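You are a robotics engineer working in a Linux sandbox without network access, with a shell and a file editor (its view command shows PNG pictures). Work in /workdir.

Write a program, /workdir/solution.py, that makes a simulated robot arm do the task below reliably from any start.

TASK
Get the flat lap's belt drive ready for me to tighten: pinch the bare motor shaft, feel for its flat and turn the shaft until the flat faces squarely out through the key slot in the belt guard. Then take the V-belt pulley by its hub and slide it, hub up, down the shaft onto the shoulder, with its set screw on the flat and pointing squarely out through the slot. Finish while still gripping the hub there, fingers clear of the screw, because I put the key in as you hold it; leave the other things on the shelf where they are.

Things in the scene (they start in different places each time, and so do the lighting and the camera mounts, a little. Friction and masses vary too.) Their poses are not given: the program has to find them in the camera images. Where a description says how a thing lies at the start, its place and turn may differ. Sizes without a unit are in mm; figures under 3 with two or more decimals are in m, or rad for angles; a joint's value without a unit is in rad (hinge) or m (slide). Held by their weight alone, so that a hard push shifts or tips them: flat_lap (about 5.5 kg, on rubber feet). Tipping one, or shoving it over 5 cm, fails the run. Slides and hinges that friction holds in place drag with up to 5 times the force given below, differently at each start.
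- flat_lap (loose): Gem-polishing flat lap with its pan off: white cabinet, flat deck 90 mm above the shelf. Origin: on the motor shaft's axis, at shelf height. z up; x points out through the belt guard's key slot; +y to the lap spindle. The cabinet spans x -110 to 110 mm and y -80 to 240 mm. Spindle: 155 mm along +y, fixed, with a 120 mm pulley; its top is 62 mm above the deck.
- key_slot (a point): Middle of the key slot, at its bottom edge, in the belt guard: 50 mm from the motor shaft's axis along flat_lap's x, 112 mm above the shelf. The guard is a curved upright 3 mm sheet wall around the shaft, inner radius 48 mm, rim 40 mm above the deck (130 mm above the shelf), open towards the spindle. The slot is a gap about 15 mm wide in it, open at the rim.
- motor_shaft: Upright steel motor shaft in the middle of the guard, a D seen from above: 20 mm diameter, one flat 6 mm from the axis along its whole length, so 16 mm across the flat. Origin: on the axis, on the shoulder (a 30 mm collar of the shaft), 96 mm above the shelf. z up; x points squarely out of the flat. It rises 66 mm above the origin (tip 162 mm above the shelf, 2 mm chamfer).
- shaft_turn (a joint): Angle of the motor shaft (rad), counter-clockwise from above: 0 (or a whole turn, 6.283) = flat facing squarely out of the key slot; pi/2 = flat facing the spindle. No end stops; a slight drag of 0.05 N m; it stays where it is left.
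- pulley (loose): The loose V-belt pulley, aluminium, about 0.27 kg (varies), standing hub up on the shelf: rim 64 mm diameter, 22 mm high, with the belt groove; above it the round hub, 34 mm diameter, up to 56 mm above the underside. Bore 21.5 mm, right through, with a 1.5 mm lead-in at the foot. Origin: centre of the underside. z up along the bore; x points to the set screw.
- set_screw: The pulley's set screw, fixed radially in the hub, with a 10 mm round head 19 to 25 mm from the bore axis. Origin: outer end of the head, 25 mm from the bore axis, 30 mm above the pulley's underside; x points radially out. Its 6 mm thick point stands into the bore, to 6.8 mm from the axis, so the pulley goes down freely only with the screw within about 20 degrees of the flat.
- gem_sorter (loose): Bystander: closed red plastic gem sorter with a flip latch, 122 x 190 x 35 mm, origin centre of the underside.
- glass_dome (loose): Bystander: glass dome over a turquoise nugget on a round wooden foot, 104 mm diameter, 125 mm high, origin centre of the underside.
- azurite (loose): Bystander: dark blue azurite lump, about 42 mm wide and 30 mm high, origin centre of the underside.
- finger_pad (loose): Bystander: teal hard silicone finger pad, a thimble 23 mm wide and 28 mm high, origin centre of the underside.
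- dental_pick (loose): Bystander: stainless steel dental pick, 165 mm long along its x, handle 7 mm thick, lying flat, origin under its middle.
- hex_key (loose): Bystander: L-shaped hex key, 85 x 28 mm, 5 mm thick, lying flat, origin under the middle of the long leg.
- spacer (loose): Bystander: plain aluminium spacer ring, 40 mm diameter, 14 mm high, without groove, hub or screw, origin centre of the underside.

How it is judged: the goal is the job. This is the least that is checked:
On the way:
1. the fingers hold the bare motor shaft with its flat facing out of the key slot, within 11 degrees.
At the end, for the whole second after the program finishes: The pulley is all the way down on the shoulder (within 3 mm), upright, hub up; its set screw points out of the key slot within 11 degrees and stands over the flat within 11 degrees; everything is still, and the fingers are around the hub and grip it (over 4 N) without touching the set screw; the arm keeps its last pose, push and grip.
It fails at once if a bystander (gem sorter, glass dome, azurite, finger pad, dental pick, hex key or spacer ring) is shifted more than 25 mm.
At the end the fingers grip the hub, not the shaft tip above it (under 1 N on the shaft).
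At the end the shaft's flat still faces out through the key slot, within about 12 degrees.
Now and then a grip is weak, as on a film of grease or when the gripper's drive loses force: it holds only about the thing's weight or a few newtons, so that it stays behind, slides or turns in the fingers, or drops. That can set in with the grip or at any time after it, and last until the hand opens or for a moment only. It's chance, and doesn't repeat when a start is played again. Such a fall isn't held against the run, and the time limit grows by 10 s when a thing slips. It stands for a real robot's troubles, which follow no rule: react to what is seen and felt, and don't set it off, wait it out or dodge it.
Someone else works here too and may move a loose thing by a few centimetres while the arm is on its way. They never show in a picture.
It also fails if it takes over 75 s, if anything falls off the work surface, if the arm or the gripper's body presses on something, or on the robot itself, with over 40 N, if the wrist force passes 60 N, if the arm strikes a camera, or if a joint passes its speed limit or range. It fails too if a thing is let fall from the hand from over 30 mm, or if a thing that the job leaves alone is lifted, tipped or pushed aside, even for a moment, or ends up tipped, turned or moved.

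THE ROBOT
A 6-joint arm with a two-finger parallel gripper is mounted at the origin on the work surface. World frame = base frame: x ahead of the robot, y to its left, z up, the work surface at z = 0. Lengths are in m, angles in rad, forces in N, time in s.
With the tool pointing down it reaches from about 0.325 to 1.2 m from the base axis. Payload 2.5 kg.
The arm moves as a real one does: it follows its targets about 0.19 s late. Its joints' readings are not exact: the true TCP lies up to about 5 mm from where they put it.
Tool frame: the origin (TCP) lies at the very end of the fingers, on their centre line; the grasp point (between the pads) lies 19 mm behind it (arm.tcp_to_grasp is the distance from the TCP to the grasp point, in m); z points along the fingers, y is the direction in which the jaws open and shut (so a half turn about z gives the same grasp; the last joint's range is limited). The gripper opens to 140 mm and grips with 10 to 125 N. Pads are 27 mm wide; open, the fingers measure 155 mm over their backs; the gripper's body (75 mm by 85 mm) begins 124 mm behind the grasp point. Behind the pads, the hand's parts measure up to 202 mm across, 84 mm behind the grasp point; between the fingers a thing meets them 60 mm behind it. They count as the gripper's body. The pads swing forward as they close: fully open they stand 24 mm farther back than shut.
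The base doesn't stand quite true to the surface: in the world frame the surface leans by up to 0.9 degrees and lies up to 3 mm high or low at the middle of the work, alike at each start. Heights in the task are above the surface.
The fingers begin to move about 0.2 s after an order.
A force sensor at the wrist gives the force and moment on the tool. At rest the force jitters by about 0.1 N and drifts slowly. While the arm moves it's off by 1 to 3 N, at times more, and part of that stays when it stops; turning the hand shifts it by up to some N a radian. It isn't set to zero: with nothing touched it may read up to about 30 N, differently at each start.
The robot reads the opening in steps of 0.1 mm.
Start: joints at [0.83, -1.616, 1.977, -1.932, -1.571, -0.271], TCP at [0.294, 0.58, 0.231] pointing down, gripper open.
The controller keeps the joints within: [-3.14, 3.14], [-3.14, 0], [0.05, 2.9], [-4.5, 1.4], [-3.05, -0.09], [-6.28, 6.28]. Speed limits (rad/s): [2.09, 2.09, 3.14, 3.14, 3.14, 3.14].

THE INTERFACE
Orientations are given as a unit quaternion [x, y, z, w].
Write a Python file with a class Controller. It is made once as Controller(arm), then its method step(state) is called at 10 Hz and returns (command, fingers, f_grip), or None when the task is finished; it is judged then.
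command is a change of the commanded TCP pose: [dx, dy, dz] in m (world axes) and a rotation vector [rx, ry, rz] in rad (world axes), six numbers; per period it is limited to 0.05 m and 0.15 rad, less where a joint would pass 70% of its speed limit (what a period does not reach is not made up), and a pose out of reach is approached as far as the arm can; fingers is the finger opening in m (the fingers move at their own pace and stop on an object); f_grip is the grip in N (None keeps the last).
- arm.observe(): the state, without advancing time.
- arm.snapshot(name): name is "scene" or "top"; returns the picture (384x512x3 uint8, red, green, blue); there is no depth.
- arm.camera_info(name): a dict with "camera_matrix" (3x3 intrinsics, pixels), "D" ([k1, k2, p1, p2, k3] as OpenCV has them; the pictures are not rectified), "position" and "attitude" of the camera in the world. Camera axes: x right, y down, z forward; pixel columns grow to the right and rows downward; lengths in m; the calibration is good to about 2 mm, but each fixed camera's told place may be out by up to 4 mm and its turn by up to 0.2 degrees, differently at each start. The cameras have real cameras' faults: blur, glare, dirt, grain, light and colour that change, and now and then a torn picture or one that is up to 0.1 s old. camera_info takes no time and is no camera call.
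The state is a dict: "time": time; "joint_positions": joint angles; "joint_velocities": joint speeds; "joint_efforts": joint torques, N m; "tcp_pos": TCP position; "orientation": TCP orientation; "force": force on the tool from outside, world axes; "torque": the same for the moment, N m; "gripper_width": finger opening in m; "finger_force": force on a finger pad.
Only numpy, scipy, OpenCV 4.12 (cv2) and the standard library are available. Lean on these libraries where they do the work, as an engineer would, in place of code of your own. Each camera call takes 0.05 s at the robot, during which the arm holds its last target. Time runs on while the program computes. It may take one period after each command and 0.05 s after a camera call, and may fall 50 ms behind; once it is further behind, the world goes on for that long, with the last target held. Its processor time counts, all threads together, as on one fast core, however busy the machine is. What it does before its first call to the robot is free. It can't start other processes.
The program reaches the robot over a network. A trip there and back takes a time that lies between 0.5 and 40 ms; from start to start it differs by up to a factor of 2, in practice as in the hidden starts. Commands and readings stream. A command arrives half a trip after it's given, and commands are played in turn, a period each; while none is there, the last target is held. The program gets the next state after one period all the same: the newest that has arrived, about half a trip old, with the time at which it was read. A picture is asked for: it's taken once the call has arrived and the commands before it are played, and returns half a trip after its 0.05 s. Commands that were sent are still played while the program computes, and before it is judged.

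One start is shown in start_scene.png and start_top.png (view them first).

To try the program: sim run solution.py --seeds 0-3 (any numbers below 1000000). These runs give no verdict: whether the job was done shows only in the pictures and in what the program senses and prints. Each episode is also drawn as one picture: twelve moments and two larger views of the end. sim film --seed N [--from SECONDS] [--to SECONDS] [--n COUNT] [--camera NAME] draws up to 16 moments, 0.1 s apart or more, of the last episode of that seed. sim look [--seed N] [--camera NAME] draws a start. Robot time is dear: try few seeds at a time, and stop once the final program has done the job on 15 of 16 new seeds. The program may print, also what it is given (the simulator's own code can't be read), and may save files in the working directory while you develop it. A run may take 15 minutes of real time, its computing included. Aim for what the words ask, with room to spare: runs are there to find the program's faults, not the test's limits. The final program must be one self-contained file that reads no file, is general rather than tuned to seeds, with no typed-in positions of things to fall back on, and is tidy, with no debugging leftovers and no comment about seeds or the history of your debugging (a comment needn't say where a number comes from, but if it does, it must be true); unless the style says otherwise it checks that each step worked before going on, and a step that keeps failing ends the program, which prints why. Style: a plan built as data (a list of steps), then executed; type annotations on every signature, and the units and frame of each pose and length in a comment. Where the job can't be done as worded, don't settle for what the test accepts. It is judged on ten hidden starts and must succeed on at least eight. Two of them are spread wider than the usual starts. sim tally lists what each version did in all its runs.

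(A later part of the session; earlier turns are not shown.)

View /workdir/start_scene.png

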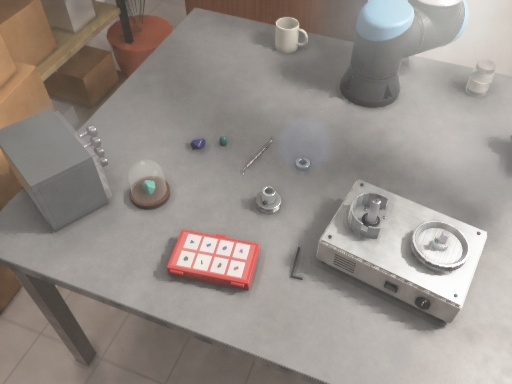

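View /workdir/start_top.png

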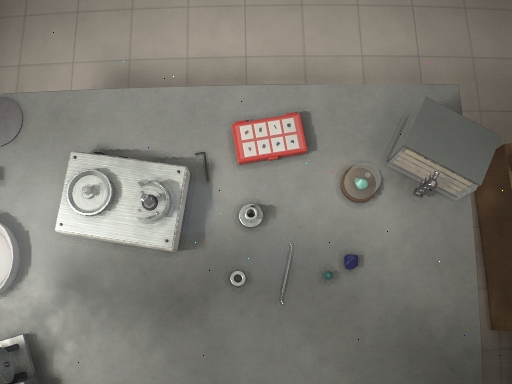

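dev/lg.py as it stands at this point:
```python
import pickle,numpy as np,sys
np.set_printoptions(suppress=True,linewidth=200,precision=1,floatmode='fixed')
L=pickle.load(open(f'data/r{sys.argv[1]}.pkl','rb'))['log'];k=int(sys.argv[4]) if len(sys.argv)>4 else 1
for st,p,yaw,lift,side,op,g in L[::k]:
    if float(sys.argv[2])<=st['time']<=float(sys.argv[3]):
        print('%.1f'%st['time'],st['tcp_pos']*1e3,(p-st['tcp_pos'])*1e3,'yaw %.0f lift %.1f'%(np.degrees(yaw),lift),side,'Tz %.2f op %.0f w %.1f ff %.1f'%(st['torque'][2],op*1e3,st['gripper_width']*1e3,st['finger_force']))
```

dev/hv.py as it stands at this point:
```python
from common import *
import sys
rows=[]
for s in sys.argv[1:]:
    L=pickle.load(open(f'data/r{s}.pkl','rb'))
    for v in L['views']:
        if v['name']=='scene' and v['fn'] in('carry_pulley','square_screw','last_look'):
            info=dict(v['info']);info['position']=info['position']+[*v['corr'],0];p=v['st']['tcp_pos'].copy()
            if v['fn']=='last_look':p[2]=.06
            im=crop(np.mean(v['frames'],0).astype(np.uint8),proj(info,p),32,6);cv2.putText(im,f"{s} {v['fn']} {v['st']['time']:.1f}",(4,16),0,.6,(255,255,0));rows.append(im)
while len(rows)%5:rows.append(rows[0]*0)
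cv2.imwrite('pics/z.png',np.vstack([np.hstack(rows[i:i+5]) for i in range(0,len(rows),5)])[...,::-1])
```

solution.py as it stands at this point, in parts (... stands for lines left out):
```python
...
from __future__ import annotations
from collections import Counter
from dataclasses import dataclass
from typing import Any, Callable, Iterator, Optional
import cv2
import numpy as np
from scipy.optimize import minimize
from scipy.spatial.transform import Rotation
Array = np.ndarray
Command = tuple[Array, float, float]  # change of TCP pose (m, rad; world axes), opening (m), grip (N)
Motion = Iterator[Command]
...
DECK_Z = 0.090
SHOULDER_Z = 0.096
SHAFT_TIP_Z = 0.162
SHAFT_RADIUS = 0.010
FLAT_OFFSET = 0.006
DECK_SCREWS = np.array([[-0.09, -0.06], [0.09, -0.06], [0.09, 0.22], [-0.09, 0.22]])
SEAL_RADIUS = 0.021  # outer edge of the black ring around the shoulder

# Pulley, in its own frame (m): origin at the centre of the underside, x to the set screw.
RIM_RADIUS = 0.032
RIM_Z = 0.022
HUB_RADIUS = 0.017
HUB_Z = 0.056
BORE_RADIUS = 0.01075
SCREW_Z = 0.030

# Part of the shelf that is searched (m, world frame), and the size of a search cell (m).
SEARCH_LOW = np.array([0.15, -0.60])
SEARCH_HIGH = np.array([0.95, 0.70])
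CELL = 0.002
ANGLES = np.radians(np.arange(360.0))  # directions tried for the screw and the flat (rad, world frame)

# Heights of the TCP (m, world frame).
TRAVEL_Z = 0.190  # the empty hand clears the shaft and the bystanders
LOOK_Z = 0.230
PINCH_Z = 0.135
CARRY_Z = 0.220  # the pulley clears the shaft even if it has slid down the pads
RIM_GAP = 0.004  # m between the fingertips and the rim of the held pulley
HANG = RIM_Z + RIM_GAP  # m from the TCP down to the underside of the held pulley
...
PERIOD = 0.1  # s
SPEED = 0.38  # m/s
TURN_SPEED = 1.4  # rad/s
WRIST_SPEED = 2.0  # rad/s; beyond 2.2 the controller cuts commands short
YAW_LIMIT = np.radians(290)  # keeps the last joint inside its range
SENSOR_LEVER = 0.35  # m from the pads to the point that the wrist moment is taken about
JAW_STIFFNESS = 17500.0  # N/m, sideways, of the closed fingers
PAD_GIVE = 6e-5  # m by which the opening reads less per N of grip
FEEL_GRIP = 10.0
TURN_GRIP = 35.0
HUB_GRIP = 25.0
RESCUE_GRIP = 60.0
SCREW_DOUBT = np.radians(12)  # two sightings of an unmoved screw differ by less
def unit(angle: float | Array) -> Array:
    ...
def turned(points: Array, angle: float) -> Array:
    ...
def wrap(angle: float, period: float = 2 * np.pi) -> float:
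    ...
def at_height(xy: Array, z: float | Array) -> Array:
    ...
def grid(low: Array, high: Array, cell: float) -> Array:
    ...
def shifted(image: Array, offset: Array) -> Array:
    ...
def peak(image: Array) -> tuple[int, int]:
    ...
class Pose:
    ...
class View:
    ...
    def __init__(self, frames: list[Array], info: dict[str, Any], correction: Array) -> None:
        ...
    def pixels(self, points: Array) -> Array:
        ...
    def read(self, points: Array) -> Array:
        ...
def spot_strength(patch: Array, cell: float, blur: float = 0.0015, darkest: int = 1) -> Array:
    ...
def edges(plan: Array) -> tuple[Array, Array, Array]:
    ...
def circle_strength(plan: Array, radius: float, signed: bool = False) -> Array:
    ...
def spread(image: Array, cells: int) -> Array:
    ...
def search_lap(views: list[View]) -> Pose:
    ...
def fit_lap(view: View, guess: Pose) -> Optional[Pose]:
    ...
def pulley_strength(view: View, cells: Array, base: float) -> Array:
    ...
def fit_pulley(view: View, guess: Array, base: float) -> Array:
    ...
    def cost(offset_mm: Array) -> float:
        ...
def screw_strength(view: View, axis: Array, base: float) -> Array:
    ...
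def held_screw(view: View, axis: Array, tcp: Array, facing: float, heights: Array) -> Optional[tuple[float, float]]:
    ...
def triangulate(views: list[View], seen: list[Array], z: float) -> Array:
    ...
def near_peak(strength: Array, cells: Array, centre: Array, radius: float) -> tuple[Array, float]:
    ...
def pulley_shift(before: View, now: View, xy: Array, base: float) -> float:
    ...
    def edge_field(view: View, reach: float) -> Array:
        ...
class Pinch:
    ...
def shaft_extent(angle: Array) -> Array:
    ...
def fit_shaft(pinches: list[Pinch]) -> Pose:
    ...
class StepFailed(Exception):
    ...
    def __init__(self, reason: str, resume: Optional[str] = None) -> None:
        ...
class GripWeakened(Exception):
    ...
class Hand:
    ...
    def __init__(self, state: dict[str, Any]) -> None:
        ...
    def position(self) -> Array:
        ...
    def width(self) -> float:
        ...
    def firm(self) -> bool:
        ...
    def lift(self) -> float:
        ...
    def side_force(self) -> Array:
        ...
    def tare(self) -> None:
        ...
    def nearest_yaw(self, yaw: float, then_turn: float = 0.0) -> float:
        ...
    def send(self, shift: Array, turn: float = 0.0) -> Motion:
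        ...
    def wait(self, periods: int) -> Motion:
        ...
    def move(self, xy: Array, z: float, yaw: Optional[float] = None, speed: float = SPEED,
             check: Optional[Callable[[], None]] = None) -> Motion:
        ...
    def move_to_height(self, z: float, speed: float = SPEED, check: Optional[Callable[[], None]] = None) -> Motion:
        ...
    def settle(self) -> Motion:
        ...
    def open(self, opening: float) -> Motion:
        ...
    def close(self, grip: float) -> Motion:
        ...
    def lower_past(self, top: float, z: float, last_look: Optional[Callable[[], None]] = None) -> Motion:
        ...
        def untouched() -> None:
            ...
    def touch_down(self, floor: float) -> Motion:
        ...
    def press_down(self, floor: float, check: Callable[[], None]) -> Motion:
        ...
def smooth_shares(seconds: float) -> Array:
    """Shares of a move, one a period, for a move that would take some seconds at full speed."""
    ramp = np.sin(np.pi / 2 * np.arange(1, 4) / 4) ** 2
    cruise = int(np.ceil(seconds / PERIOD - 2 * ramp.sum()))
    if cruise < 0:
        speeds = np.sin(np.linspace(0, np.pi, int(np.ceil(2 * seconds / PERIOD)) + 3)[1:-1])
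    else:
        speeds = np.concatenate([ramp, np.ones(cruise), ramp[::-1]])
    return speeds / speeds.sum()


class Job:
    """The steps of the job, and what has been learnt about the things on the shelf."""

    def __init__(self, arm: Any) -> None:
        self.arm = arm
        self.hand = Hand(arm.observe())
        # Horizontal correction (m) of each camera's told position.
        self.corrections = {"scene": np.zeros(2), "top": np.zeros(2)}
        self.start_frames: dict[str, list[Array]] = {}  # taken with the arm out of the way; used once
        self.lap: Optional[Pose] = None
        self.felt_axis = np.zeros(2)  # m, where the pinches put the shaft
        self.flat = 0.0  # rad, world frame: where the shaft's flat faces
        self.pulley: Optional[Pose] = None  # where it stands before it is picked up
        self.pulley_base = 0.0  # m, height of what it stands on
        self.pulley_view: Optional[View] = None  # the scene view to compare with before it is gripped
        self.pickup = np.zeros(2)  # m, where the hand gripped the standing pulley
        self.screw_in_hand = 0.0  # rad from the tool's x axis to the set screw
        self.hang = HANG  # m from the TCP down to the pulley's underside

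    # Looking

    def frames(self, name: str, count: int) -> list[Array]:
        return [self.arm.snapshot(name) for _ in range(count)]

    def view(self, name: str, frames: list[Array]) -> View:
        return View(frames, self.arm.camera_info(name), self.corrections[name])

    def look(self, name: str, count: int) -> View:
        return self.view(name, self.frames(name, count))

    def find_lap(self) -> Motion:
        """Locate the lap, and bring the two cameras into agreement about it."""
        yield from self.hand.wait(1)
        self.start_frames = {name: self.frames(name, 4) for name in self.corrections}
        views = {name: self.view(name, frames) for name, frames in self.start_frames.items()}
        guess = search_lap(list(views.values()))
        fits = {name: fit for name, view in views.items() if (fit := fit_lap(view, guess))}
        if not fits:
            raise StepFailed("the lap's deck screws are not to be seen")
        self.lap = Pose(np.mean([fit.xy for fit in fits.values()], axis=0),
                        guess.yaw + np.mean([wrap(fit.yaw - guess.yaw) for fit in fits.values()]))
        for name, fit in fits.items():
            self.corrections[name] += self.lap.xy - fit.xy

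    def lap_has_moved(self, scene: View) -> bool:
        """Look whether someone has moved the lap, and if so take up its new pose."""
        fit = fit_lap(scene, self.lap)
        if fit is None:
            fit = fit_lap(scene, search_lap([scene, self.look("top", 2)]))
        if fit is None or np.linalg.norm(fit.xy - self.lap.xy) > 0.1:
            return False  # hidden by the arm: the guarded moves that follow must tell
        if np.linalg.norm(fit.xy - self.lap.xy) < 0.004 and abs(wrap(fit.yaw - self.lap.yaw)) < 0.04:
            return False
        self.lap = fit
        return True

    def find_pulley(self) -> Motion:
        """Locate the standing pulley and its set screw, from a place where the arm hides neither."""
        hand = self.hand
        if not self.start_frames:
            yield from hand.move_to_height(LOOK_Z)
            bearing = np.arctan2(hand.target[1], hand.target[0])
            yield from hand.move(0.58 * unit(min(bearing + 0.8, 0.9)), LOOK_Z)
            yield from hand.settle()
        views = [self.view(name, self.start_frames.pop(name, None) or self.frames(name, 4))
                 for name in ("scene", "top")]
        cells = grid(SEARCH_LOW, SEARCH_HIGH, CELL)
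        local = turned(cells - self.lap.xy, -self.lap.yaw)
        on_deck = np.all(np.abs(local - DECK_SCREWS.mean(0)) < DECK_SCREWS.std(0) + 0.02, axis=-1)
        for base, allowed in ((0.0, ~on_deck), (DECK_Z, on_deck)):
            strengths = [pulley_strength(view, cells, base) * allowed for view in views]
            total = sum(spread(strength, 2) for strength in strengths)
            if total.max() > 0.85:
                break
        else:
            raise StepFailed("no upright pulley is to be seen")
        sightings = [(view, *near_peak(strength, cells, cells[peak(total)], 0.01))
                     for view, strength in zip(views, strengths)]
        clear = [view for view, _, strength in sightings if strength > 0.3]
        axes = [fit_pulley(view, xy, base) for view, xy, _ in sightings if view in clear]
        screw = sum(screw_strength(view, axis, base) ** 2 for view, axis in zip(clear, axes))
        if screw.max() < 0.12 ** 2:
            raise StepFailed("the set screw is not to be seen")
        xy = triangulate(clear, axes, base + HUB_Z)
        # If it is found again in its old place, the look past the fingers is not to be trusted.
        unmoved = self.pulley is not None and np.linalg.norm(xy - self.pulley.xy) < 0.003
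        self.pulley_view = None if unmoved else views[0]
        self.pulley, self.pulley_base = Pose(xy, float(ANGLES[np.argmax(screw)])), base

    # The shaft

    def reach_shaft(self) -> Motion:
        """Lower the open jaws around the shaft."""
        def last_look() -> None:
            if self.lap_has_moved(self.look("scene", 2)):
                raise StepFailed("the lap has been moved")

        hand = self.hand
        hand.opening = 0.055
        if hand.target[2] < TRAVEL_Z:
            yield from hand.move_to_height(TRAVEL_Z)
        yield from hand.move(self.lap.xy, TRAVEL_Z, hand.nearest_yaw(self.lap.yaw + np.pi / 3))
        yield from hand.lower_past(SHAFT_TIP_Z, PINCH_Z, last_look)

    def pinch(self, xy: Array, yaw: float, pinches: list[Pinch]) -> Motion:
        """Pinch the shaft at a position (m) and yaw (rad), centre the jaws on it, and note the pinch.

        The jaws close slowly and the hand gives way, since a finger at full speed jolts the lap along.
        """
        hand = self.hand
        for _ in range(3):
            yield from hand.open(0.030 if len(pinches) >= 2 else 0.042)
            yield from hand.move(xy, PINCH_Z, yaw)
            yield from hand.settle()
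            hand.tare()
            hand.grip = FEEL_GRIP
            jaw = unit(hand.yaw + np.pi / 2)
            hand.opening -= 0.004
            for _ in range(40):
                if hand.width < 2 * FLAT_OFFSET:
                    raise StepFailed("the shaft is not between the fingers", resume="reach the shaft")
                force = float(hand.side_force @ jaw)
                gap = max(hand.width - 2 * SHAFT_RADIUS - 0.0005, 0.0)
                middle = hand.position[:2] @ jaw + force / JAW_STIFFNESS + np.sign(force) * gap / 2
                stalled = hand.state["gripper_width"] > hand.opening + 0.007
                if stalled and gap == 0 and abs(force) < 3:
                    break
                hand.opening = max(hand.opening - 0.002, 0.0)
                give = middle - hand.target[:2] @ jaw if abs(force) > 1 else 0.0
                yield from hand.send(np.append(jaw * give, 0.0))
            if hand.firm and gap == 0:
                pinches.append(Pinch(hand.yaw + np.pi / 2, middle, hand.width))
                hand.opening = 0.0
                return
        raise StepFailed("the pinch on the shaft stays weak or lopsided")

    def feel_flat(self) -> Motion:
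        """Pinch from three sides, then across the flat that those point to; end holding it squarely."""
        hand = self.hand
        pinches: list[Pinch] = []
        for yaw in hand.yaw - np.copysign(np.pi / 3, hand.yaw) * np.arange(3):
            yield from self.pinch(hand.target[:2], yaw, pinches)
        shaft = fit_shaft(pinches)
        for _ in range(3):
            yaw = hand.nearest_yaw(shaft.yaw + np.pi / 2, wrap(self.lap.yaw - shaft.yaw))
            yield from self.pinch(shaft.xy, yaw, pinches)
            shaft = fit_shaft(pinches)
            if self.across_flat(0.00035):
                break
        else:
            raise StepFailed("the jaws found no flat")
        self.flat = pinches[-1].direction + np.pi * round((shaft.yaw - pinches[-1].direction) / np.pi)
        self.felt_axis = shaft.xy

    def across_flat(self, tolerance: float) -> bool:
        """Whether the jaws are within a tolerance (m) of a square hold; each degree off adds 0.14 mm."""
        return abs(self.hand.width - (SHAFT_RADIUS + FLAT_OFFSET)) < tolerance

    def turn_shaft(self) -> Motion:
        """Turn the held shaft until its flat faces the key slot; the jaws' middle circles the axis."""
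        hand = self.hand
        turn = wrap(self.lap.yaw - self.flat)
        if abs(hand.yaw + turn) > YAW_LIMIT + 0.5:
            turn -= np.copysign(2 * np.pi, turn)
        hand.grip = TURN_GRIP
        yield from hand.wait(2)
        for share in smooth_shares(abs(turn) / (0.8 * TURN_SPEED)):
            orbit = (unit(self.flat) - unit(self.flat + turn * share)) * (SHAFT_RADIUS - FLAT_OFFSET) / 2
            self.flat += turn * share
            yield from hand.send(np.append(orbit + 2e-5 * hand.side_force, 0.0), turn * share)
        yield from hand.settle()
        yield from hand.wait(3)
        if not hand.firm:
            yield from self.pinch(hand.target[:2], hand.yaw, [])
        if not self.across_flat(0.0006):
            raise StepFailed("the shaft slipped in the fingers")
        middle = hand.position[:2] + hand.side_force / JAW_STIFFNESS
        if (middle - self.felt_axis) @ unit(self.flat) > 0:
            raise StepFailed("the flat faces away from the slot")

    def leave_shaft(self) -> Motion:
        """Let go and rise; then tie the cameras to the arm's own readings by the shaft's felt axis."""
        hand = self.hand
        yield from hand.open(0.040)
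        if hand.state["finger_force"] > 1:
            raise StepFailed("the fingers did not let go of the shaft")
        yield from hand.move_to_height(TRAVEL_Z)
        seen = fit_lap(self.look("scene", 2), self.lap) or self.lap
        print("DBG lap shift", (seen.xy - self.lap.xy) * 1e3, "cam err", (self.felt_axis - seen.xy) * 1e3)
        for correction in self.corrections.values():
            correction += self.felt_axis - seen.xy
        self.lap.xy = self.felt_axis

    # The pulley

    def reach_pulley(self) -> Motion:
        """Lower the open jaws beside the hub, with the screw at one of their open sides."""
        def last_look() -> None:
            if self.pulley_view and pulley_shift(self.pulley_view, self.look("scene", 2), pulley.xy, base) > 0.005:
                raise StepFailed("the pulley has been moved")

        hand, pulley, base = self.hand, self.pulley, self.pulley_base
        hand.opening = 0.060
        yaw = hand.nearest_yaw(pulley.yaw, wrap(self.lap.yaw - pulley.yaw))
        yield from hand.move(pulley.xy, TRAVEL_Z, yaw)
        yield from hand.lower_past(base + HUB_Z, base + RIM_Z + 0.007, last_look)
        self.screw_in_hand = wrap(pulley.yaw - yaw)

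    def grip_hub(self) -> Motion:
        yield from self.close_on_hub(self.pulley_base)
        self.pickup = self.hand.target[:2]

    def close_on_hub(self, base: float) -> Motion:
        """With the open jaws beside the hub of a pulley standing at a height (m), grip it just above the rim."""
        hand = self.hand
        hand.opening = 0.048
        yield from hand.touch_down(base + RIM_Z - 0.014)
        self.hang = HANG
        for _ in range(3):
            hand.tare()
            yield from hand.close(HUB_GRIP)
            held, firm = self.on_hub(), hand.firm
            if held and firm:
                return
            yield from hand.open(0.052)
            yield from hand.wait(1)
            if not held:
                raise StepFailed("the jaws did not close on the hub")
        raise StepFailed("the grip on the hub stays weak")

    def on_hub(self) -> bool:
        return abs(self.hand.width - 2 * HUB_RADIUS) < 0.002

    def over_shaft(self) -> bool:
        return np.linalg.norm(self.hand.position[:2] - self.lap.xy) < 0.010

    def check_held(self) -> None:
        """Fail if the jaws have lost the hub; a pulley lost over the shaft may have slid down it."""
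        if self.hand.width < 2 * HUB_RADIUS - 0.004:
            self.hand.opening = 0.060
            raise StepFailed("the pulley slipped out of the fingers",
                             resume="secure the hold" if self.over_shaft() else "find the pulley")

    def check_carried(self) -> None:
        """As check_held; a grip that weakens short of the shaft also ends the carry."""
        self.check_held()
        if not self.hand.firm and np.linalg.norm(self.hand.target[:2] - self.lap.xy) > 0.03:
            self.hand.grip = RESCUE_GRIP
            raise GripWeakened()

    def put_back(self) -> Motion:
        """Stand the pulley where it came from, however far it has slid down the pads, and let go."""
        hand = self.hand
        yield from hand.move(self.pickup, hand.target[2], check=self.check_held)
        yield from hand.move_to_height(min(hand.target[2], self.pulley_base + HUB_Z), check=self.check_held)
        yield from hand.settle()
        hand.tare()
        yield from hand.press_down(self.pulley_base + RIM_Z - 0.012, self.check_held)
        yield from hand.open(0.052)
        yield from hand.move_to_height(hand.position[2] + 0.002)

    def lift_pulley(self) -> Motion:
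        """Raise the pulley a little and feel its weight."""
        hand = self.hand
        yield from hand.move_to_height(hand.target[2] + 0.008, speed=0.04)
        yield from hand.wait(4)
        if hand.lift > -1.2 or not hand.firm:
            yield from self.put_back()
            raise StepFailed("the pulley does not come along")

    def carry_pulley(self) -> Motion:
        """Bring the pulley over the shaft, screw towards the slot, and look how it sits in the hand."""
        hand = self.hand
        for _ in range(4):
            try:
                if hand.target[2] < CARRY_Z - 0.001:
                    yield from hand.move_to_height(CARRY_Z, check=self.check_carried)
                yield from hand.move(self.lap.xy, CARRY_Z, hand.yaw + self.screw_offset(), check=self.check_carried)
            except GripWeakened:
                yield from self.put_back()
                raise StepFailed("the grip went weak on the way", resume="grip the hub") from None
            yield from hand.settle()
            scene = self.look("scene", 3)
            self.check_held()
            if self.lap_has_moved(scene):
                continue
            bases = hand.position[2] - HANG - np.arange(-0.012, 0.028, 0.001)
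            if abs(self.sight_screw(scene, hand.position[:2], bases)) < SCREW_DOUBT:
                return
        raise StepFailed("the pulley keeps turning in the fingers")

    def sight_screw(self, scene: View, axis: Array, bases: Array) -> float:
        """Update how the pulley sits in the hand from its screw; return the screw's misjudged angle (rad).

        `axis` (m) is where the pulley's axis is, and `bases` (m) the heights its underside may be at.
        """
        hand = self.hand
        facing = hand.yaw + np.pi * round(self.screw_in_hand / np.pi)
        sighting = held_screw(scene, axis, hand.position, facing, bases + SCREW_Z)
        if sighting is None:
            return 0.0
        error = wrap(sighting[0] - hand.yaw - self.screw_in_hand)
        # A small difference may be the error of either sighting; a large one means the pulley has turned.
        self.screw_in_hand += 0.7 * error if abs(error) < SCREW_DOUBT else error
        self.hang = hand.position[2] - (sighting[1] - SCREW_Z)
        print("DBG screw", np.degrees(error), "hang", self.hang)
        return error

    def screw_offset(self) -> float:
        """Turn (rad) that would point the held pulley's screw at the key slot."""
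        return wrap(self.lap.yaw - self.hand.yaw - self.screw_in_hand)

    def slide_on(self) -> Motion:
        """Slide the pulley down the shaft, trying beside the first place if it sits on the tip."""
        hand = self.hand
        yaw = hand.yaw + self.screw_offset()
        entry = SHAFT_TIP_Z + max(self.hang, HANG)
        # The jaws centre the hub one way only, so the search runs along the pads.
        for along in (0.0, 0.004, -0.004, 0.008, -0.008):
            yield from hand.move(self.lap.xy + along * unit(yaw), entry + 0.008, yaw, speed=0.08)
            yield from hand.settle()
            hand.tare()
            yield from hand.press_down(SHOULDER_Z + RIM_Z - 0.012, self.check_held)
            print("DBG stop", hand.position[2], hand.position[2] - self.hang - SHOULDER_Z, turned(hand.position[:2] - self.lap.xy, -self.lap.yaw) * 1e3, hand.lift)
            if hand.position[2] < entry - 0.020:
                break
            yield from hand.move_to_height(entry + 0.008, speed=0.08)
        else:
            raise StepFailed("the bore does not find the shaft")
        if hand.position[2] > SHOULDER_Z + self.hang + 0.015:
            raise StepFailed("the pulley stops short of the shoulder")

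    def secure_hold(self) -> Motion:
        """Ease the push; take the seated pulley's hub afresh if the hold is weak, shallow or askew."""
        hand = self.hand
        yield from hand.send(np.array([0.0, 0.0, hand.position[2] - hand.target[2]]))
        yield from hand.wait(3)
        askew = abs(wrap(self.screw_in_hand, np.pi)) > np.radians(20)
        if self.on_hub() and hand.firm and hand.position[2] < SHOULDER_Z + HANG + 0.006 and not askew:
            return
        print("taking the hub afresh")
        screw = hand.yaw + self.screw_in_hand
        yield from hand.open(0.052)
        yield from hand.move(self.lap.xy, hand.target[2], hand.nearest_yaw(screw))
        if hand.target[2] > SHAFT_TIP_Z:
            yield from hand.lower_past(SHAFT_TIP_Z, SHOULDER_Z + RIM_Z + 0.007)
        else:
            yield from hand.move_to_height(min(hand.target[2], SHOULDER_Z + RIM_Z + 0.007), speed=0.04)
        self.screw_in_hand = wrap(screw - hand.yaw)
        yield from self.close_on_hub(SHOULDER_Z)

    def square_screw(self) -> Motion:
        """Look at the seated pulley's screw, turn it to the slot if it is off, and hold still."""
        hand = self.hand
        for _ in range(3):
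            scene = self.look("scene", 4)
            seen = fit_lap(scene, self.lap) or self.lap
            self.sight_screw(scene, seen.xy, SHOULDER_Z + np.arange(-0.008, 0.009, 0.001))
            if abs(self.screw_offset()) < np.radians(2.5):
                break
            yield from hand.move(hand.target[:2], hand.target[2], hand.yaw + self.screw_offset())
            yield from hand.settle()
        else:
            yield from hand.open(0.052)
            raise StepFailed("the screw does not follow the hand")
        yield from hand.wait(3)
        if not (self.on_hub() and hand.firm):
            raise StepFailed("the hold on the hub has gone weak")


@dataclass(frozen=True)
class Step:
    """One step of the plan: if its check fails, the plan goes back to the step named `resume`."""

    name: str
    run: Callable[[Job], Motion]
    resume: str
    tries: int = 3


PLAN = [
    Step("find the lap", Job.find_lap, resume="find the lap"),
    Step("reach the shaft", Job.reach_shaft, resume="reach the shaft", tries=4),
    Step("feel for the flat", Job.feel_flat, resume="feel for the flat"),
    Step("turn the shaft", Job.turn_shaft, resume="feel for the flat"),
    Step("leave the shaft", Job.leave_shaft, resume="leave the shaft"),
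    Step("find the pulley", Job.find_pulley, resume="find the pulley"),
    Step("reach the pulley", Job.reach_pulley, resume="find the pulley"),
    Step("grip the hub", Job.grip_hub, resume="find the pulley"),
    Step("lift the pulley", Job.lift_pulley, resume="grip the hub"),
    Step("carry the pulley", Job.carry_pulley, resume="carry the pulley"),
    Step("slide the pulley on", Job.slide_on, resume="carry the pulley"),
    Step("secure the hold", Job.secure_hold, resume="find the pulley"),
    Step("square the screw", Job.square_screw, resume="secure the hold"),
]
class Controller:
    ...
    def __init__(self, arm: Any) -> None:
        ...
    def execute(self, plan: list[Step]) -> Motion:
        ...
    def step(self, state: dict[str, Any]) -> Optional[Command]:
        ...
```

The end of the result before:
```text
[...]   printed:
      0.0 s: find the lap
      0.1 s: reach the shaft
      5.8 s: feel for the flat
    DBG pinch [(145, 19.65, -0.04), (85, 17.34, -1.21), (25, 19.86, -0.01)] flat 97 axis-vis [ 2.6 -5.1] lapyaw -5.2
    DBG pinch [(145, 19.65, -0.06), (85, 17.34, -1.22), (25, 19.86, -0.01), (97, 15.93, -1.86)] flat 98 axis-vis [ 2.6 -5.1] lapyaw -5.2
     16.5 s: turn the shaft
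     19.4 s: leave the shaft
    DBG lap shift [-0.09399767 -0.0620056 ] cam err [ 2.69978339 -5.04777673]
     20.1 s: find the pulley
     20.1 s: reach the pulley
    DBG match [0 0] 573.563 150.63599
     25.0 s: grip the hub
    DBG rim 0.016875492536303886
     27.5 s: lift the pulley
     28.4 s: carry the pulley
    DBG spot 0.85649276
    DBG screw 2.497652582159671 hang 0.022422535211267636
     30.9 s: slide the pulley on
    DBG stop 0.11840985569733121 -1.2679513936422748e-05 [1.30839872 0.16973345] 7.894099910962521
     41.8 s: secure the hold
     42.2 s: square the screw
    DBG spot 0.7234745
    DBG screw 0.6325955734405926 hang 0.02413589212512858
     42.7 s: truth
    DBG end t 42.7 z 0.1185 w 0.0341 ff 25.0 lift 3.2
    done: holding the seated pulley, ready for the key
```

```bash
cd /workdir; python3 dev/lg.py 16 28.5 33; python3 dev/lg.py 16 33 44.5 4;  python3 dev/hv.py 16 17
```

View /workdir/pics/z.png

```text
28.5 [ 490.5 -252.5   19.2] [-0.1  0.0  1.3] yaw 71 lift 0.8 [ 0.0 -0.0] Tz 0.09 op 48 w 48.0 ff 0.0
28.6 [ 490.5 -252.5   20.0] [-0.0  0.0  0.4] yaw 71 lift 0.5 [ 0.0 -0.0] Tz 0.10 op 48 w 48.0 ff 0.0
28.7 [ 490.5 -252.4   20.3] [-0.0  0.0  0.1] yaw 71 lift 0.0 [-0.0  0.0] Tz 0.10 op 0 w 48.0 ff 0.0
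28.8 [ 490.4 -252.4   20.4] [-0.0  0.0  0.0] yaw 71 lift -0.0 [ 0.1 -0.0] Tz 0.09 op 0 w 48.0 ff 0.0
28.9 [ 490.4 -252.4   20.4] [-0.0  0.0  0.0] yaw 71 lift 0.0 [ 0.0 -0.0] Tz 0.10 op 0 w 48.0 ff 0.0
29.0 [ 490.6 -252.6   20.6] [-0.2  0.1 -0.2] yaw 71 lift -0.2 [ 1.8 -0.9] Tz 0.11 op 0 w 32.6 ff 24.7
29.1 [ 490.6 -252.6   20.6] [-0.2  0.1  0.9] yaw 71 lift 2.1 [ 0.5 -0.2] Tz 0.09 op 0 w 32.6 ff 25.0
29.2 [ 490.6 -252.6   20.6] [-0.2  0.1  2.8] yaw 71 lift 0.4 [ 1.2 -0.6] Tz 0.10 op 0 w 32.6 ff 24.9
29.3 [ 490.3 -252.3   20.8] [ 0.1 -0.1  4.7] yaw 71 lift -3.8 [-0.0  0.1] Tz 0.10 op 0 w 32.6 ff 24.6
29.4 [ 490.2 -252.2   21.8] [ 0.2 -0.2  5.6] yaw 71 lift -3.3 [0.1 0.0] Tz 0.10 op 0 w 32.6 ff 24.6
29.5 [ 490.2 -252.2   23.5] [ 0.2 -0.2  5.0] yaw 71 lift -3.5 [0.0 0.0] Tz 0.09 op 0 w 32.6 ff 24.6
29.6 [ 490.2 -252.2   25.3] [ 0.2 -0.2  3.1] yaw 71 lift -3.4 [ 0.0 -0.0] Tz 0.09 op 0 w 32.6 ff 24.6
29.7 [ 490.3 -252.2   26.9] [ 0.2 -0.2  1.5] yaw 71 lift -2.9 [ 0.1 -0.0] Tz 0.10 op 0 w 32.6 ff 24.6
29.8 [ 490.3 -252.2   27.7] [ 0.2 -0.2  0.7] yaw 71 lift -3.1 [ 0.0 -0.0] Tz 0.09 op 0 w 32.6 ff 24.6
29.9 [ 490.3 -252.2   28.1] [ 0.2 -0.2  0.4] yaw 71 lift -3.1 [ 0.0 -0.0] Tz 0.09 op 0 w 32.6 ff 24.6
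30.0 [ 490.2 -252.2   28.1] [ 0.2 -0.2  5.0] yaw 71 lift -3.2 [0.1 0.0] Tz 0.09 op 0 w 32.3 ff 28.5
30.1 [ 490.2 -252.2   28.3] [ 0.2 -0.2 20.8] yaw 71 lift -3.8 [ 0.1 -0.1] Tz 0.09 op 0 w 32.3 ff 28.5
30.2 [ 490.1 -252.1   30.3] [ 0.3 -0.3 46.0] yaw 71 lift -4.9 [ 0.0 -0.0] Tz 0.09 op 0 w 32.3 ff 28.5
30.3 [ 490.0 -252.0   38.3] [ 0.5 -0.4 69.9] yaw 71 lift -5.3 [ 0.1 -0.0] Tz 0.09 op 0 w 32.3 ff 28.5
30.4 [ 490.1 -252.2   55.6] [ 0.3 -0.3 84.6] yaw 71 lift -4.8 [0.0 0.0] Tz 0.09 op 0 w 32.3 ff 28.5
30.5 [ 490.6 -252.6   80.9] [-0.1  0.2 91.3] yaw 71 lift -2.3 [ 0.0 -0.0] Tz 0.08 op 0 w 32.3 ff 28.5
30.6 [ 491.0 -253.0  110.4] [-0.5  0.5 88.9] yaw 71 lift -3.1 [0.1 0.0] Tz 0.09 op 0 w 32.3 ff 28.5
30.7 [ 491.2 -253.1  141.5] [-0.7  0.7 73.8] yaw 71 lift -2.7 [0.1 0.0] Tz 0.11 op 0 w 32.3 ff 28.5
30.8 [ 491.2 -253.2  171.3] [-0.8  0.8 48.7] yaw 71 lift -1.2 [ 0.1 -0.0] Tz 0.10 op 0 w 32.3 ff 28.5
30.9 [ 491.2 -253.1  195.2] [ 0.7  4.0 24.8] yaw 72 lift -1.5 [ 0.0 -0.0] Tz 0.09 op 0 w 32.3 ff 28.5
31.0 [ 491.0 -252.7  209.8] [ 5.5 14.9 10.2] yaw 76 lift -2.4 [ 0.0 -0.2] Tz 0.10 op 0 w 32.3 ff 28.5
31.1 [ 491.3 -251.0  216.4] [13.3 32.5  3.6] yaw 83 lift -3.0 [-0.2 -0.5] Tz 0.09 op 0 w 32.3 ff 28.5
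31.2 [ 493.6 -245.0  218.6] [20.4 49.1  1.4] yaw 91 lift -2.7 [-0.3 -0.8] Tz 0.08 op 0 w 32.3 ff 28.5
31.3 [ 498.8 -232.7  219.3] [24.7 59.4  0.7] yaw 99 lift -4.1 [-0.1 -0.6] Tz 0.09 op 0 w 32.3 ff 28.5
31.4 [ 506.4 -214.8  219.6] [26.5 64.1  0.4] yaw 107 lift -1.7 [ 0.1 -0.3] Tz 0.08 op 0 w 32.3 ff 28.5
31.5 [ 515.2 -193.9  219.7] [27.1 65.8  0.3] yaw 115 lift -4.1 [ 0.3 -0.0] Tz 0.09 op 0 w 32.3 ff 28.5
31.6 [ 524.4 -171.9  219.7] [27.3 66.4  0.3] yaw 123 lift -1.9 [0.3 0.1] Tz 0.07 op 0 w 32.3 ff 28.5
31.7 [ 533.8 -149.5  219.7] [27.4 66.6  0.3] yaw 130 lift -3.8 [0.5 0.2] Tz 0.05 op 0 w 32.3 ff 28.5
31.8 [ 543.2 -127.0  219.7] [27.4 66.7  0.3] yaw 138 lift -3.5 [0.5 0.4] Tz 0.06 op 0 w 32.3 ff 28.5
31.9 [ 552.6 -104.5  219.7] [27.4 66.8  0.3] yaw 146 lift -3.6 [0.5 0.4] Tz 0.05 op 0 w 32.3 ff 28.5
32.0 [562.0 -81.9 219.7] [27.4 66.9  0.3] yaw 154 lift -1.5 [0.5 0.6] Tz 0.03 op 0 w 32.3 ff 28.5
32.1 [571.4 -59.4 219.8] [27.4 66.9  0.2] yaw 162 lift -1.8 [0.5 0.6] Tz 0.01 op 0 w 32.3 ff 28.5
32.2 [580.8 -36.8 219.8] [26.1 63.6  0.2] yaw 169 lift -2.4 [0.6 0.8] Tz 0.00 op 0 w 32.3 ff 28.5
32.3 [590.1 -14.3 219.8] [21.4 52.4  0.2] yaw 173 lift -2.8 [0.6 1.1] Tz -0.02 op 0 w 32.3 ff 28.5
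32.4 [598.9   6.9 219.8] [14.1 34.6  0.2] yaw 174 lift -3.9 [0.8 1.5] Tz -0.03 op 0 w 32.3 ff 28.5
32.5 [605.7  23.7 219.8] [ 7.2 17.7  0.2] yaw 174 lift -3.6 [0.8 1.8] Tz -0.03 op 0 w 32.3 ff 28.5
32.6 [609.8  34.1 219.7] [3.1 7.3 0.3] yaw 174 lift -2.7 [0.7 1.6] Tz -0.05 op 0 w 32.3 ff 28.5
32.7 [611.7  38.9 219.7] [1.3 2.5 0.3] yaw 174 lift -3.4 [0.6 1.4] Tz -0.06 op 0 w 32.3 ff 28.5
32.8 [612.3  40.6 219.7] [0.6 0.8 0.3] yaw 174 lift -3.0 [0.5 1.2] Tz -0.05 op 0 w 32.3 ff 28.5
32.9 [612.6  41.2 219.7] [0.4 0.2 0.3] yaw 174 lift -3.0 [0.4 1.1] Tz -0.06 op 0 w 32.3 ff 28.5
33.4 [612.7  41.5 219.3] [ 0.2 -0.1 -9.0] yaw 175 lift -2.9 [0.4 1.1] Tz -0.06 op 0 w 32.3 ff 28.5
33.8 [612.7  41.5 204.9] [ 0.3 -0.1 -4.4] yaw 176 lift -3.4 [0.4 1.1] Tz -0.05 op 0 w 32.3 ff 28.5
34.2 [612.7  41.5 200.2] [ 0.3 -0.1 -2.4] yaw 176 lift 0.1 [0.0 0.0] Tz -0.05 op 0 w 32.3 ff 28.5
34.6 [612.7  41.5 196.4] [ 0.3 -0.1 -2.4] yaw 176 lift 0.3 [0.0 0.0] Tz -0.06 op 0 w 32.3 ff 28.5
35.0 [612.7  41.5 192.7] [ 0.3 -0.1 -2.4] yaw 176 lift -0.2 [ 0.0 -0.0] Tz -0.07 op 0 w 32.3 ff 28.5
35.4 [612.7  41.5 189.0] [ 0.3 -0.1 -2.4] yaw 176 lift -0.0 [ 0.0 -0.1] Tz -0.06 op 0 w 32.3 ff 28.5
35.8 [612.7  41.5 185.3] [ 0.3 -0.1 -2.4] yaw 176 lift 1.1 [-0.6  0.1] Tz -0.05 op 0 w 32.3 ff 28.5
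36.2 [612.4  41.5 181.5] [ 0.2 -0.1 -2.4] yaw 176 lift 0.8 [-1.9  0.2] Tz -0.08 op 0 w 32.3 ff 28.5
36.6 [612.2  41.5 177.7] [ 0.3 -0.1 -2.4] yaw 176 lift 0.3 [-1.2  0.1] Tz -0.07 op 0 w 32.3 ff 28.5
37.0 [612.0  41.5 173.9] [ 0.3 -0.1 -2.4] yaw 176 lift 0.2 [-0.9  0.1] Tz -0.06 op 0 w 32.3 ff 28.5
37.4 [612.0  41.5 170.1] [ 0.3 -0.1 -2.4] yaw 176 lift 0.1 [-0.8  0.0] Tz -0.07 op 0 w 32.3 ff 28.5
37.8 [611.9  41.5 166.4] [ 0.3 -0.1 -2.4] yaw 176 lift -0.2 [-0.8 -0.0] Tz -0.08 op 0 w 32.3 ff 28.5
38.2 [611.8  41.5 162.6] [ 0.3 -0.1 -2.4] yaw 176 lift 0.0 [-0.8  0.1] Tz -0.05 op 0 w 32.3 ff 28.5
38.6 [611.8  41.5 158.9] [ 0.3 -0.1 -2.4] yaw 176 lift 0.3 [-0.8  0.1] Tz -0.06 op 0 w 32.3 ff 28.5
39.0 [611.7  41.5 155.1] [ 0.3 -0.1 -2.4] yaw 176 lift 0.4 [-0.8  0.1] Tz -0.06 op 0 w 32.3 ff 28.5
39.4 [611.6  41.5 151.4] [ 0.3 -0.1 -2.4] yaw 176 lift 0.3 [-0.8  0.1] Tz -0.05 op 0 w 32.3 ff 28.5
39.8 [611.6  41.5 147.7] [ 0.3 -0.1 -2.4] yaw 176 lift 0.1 [-0.8  0.1] Tz -0.07 op 0 w 32.3 ff 28.5
40.2 [611.5  41.5 143.9] [ 0.3 -0.1 -2.4] yaw 176 lift 0.3 [-0.8  0.1] Tz -0.07 op 0 w 32.3 ff 28.5
40.6 [611.5  41.5 140.2] [ 0.3 -0.1 -2.4] yaw 176 lift 0.2 [-0.8  0.1] Tz -0.07 op 0 w 32.3 ff 28.5
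41.0 [611.4  41.5 136.4] [ 0.3 -0.1 -2.4] yaw 176 lift 0.2 [-0.8  0.0] Tz -0.06 op 0 w 32.3 ff 28.5
41.4 [611.3  41.5 132.7] [ 0.3 -0.1 -2.4] yaw 176 lift 0.5 [-0.8  0.1] Tz -0.05 op 0 w 32.3 ff 28.5
41.8 [611.3  41.5 129.0] [ 0.3 -0.1 -2.4] yaw 176 lift 0.0 [-0.6  0.0] Tz -0.06 op 0 w 32.3 ff 28.5
42.2 [611.3  41.5 125.3] [ 0.3 -0.1 -2.4] yaw 176 lift 0.3 [-0.5  0.0] Tz -0.06 op 0 w 32.3 ff 28.5
42.6 [611.7  41.4 122.4] [-0.8  0.1 -0.6] yaw 176 lift 23.0 [-11.6   1.5] Tz -0.05 op 0 w 32.3 ff 30.4
43.0 [611.1  41.4 122.5] [-1.0  0.1 -0.6] yaw 176 lift 9.8 [1.0 0.7] Tz -0.06 op 0 w 32.3 ff 29.3
43.4 [610.8  41.5 122.5] [-0.6  0.1 -0.0] yaw 176 lift 8.2 [2.0 0.3] Tz -0.07 op 0 w 32.3 ff 29.2
44.0 [610.5  41.5 122.7] [-0.2  0.0 -0.2] yaw 176 lift 4.1 [ 1.2 -0.1] Tz -0.08 op 0 w 32.3 ff 28.8
```

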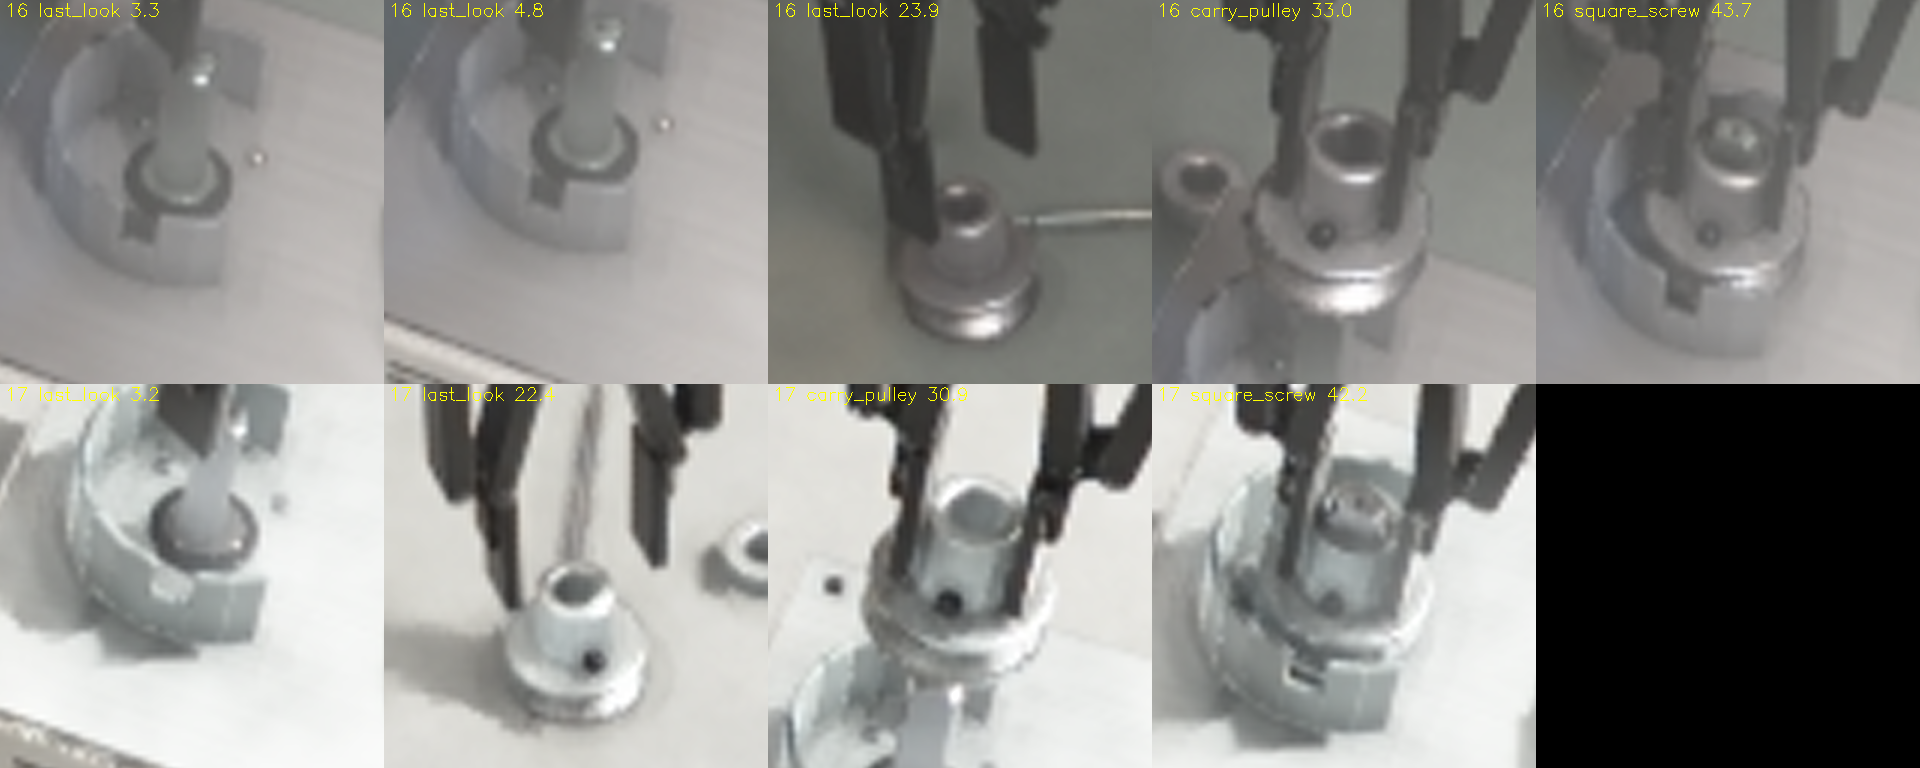

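```bash
cd /workdir; python3 - <<'E'
s=open('solution.py').read()
def rep(a,b):
    global s
    assert s.count(a)==1,(s.count(a),a)
    s=s.replace(a,b)
def between(a,b,new):
    global s
    i=s.index(a);j=s.index(b,i);s=s[:i]+new+s[j:]
between("    def slide_on","    def secure_hold",'''    def slide_on(self) -> Motion:
        """Slide the pulley down the shaft, trying beside the first place if it sits on the tip."""
        hand = self.hand
        yaw = hand.yaw + self.screw_offset()
        # The jaws centre the hub one way only, so the search runs along the pads.
        for along in (0.0, 0.005, -0.005, 0.010, -0.010):
            yield from hand.move(self.lap.xy + along * unit(yaw), hand.target[2], yaw, speed=0.05)
            yield from hand.settle()
            hand.tare()
            yield from hand.press_down(SHOULDER_Z + RIM_Z - 0.012, self.check_held)
            print("DBG stop", hand.position[2], hand.position[2] - self.hang - SHOULDER_Z, turned(hand.position[:2] - self.lap.xy, -self.lap.yaw) * 1e3, hand.lift)
            if hand.position[2] - self.hang < SHAFT_TIP_Z - 0.018:
                break
            yield from hand.move_to_height(hand.position[2] + 0.004, speed=0.05)
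            if self.lap_has_moved(self.look("scene", 2)):
                raise StepFailed("the lap has been moved")
        else:
            raise StepFailed("the bore does not find the shaft")
        # Only the screw, caught on the tip, can stop the loose bore above the shoulder, and that is far above.
        if hand.position[2] > SHOULDER_Z + max(self.hang + 0.012, HANG + 0.022):
            raise StepFailed("the pulley stops short of the shoulder")

''')
between("        if hand.target[2] > SHAFT_TIP_Z:","    def square_screw",'''        self.screw_in_hand = wrap(screw - hand.yaw)
        above_rim = SHOULDER_Z + RIM_Z + 0.007
        if hand.target[2] > SHAFT_TIP_Z:
            try:
                yield from hand.lower_past(CAUGHT_Z + RIM_Z, above_rim)
            except StepFailed:
                yield from self.close_on_hub(CAUGHT_Z)
                raise StepFailed("the pulley is caught on its screw", resume="carry the pulley") from None
        else:
            yield from hand.move_to_height(min(hand.target[2], above_rim), speed=0.04)
        yield from self.close_on_hub(SHOULDER_Z)

''')
rep("SCREW_Z = 0.030\n","SCREW_Z = 0.030\nCAUGHT_Z = SHAFT_TIP_Z - SCREW_Z + 0.003  # m above the shelf: the underside if the screw sits on the shaft's tip\n")
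open('solution.py','w').write(s)
E
cat > dev/injA.py <<'E'

# weak grip faked mid-carry, then an 8 mm error along the pads at the shaft
_cc=Job.check_carried;_n=[0]
def _c(self):
    _n[0]+=1
    if _n[0]==15: self.hand.grip=RESCUE_GRIP;raise GripWeakened()
    _cc(self)
Job.check_carried=_c
_fp=Job.find_pulley
def _f(self):
    yield from _fp(self)
    self.pulley.xy=self.pulley.xy+.007*unit(self.pulley.yaw)
PLAN[5]=Step("find the pulley",_f,"find the pulley")
E
cat > dev/injB.py <<'E'

# pulley turned 20 deg from the estimate; then let go 25 mm above the seat and the hand raised clear
_fp=Job.find_pulley
def _f(self):
    yield from _fp(self)
    self.pulley.yaw+=np.radians(20)
PLAN[5]=Step("find the pulley",_f,"find the pulley")
def _s2(self):
    h=self.hand;h.tare()
    yield from h.move(h.target[:2],.196,h.yaw+self.screw_offset(),speed=.08);yield from h.settle();h.tare()
    yield from h.press_down(.143,self.check_held)
    yield from h.open(.05);yield from h.move_to_height(.2);yield from h.close(25);self.check_held()
PLAN[10]=Step("slide the pulley on",_s2,"carry the pulley")
TRUTH=True
E
for t in A:17 B:15; do cat solution.py dev/wrap.py dev/inj${t%:*}.py > dev/dbg.py; sim run dev/dbg.py --seeds ${t#*:} | grep -v pinch; mv data/tmp_run.pkl data/r${t%:*}.pkl; done
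```

```text
seed 17: ran (62.87 s, 0.41 s of it while the program computed)
  peaks (forces smoothed over 0.04 s; joint_speed as a share of its limit): {'wrist_N': 26.74, 'joint_speed': 0.52}
  printed:
      0.0 s: find the lap
      0.1 s: reach the shaft
      5.8 s: feel for the flat
     16.5 s: turn the shaft
     19.4 s: leave the shaft
    DBG lap shift [-0.07999846 -0.06352255] cam err [ 2.6842987  -5.04710261]
     20.1 s: find the pulley
     20.1 s: reach the pulley
    DBG match [0 0] 585.9275 159.33096
     25.1 s: grip the hub
    DBG rim 0.016828953151329307
     27.6 s: lift the pulley
     28.5 s: carry the pulley
    could not carry the pulley: the grip went weak on the way
     37.5 s: grip the hub
    DBG rim 0.01682086818254066
     39.1 s: lift the pulley
     40.0 s: carry the pulley
    DBG spot 0.80901945
    DBG screw 3.713286713286703 hang 0.017314685314685385
     42.5 s: slide the pulley on
    DBG stop 0.183809626918754 0.0704949416040686 [ 0.40796021 -0.01261607] 8.794718397963711
    DBG stop 0.18417727968141012 0.07086259436672473 [-4.55457787  0.20975712] 9.186642467346742
    DBG stop 0.11837200047040396 0.00505731515571857 [ 7.39020513 -0.05826711] 8.3614354461997
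     60.6 s: secure the hold
     61.0 s: square the screw
    DBG spot 0.6597217
    DBG screw -2.019590554373158 hang 0.02586951114084854
     61.6 s: truth
    DBG end t 61.6 z 0.1185 w 0.0341 ff 24.9 lift 3.6
    done: holding the seated pulley, ready for the key
seed 17 drawn, picture: /workdir/pics/film_75_17.png
1 run
seed 15: ran (52.87 s, 0.39 s of it while the program computed)
  peaks (forces smoothed over 0.04 s; joint_speed as a share of its limit): {'wrist_N': 24.75, 'joint_speed': 0.6}
  printed:
      0.0 s: find the lap
      0.1 s: reach the shaft
      5.7 s: feel for the flat
     15.5 s: turn the shaft
     19.4 s: leave the shaft
    DBG lap shift [-1.03108784 -0.1513867 ] cam err [ 3.63906315 -4.74867894]
     20.1 s: find the pulley
     20.1 s: reach the pulley
    DBG match [0 0] 466.1105 185.30995
     25.4 s: grip the hub
    DBG rim 0.016371219922891214
     28.0 s: lift the pulley
     28.9 s: carry the pulley
    DBG spot 0.7438878
    DBG screw -18.50256410256409 hang 0.030092307692307696
    DBG spot 0.76056117
    DBG screw 0.19182963928726104 hang 0.029683615819209058
     32.9 s: slide the pulley on
    could not slide the pulley on: the pulley slipped out of the fingers
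     41.5 s: secure the hold
    taking the hub afresh
    DBG rim 0.11407226155874911
     48.0 s: square the screw
    DBG spot 0.7751199
    DBG screw 1.7416267942583799 hang 0.02498355476351166
     48.5 s: truth
    DBG end t 48.5 z 0.1182 w 0.0341 ff 25.6 lift 2.9
    DBG TRUTH [('scene', 2.2, 0.41), ('top', -0.7, 0.44)]
    done: holding the seated pulley, ready for the key
seed 15 drawn, picture: /workdir/pics/film_76_15.png
1 run
```

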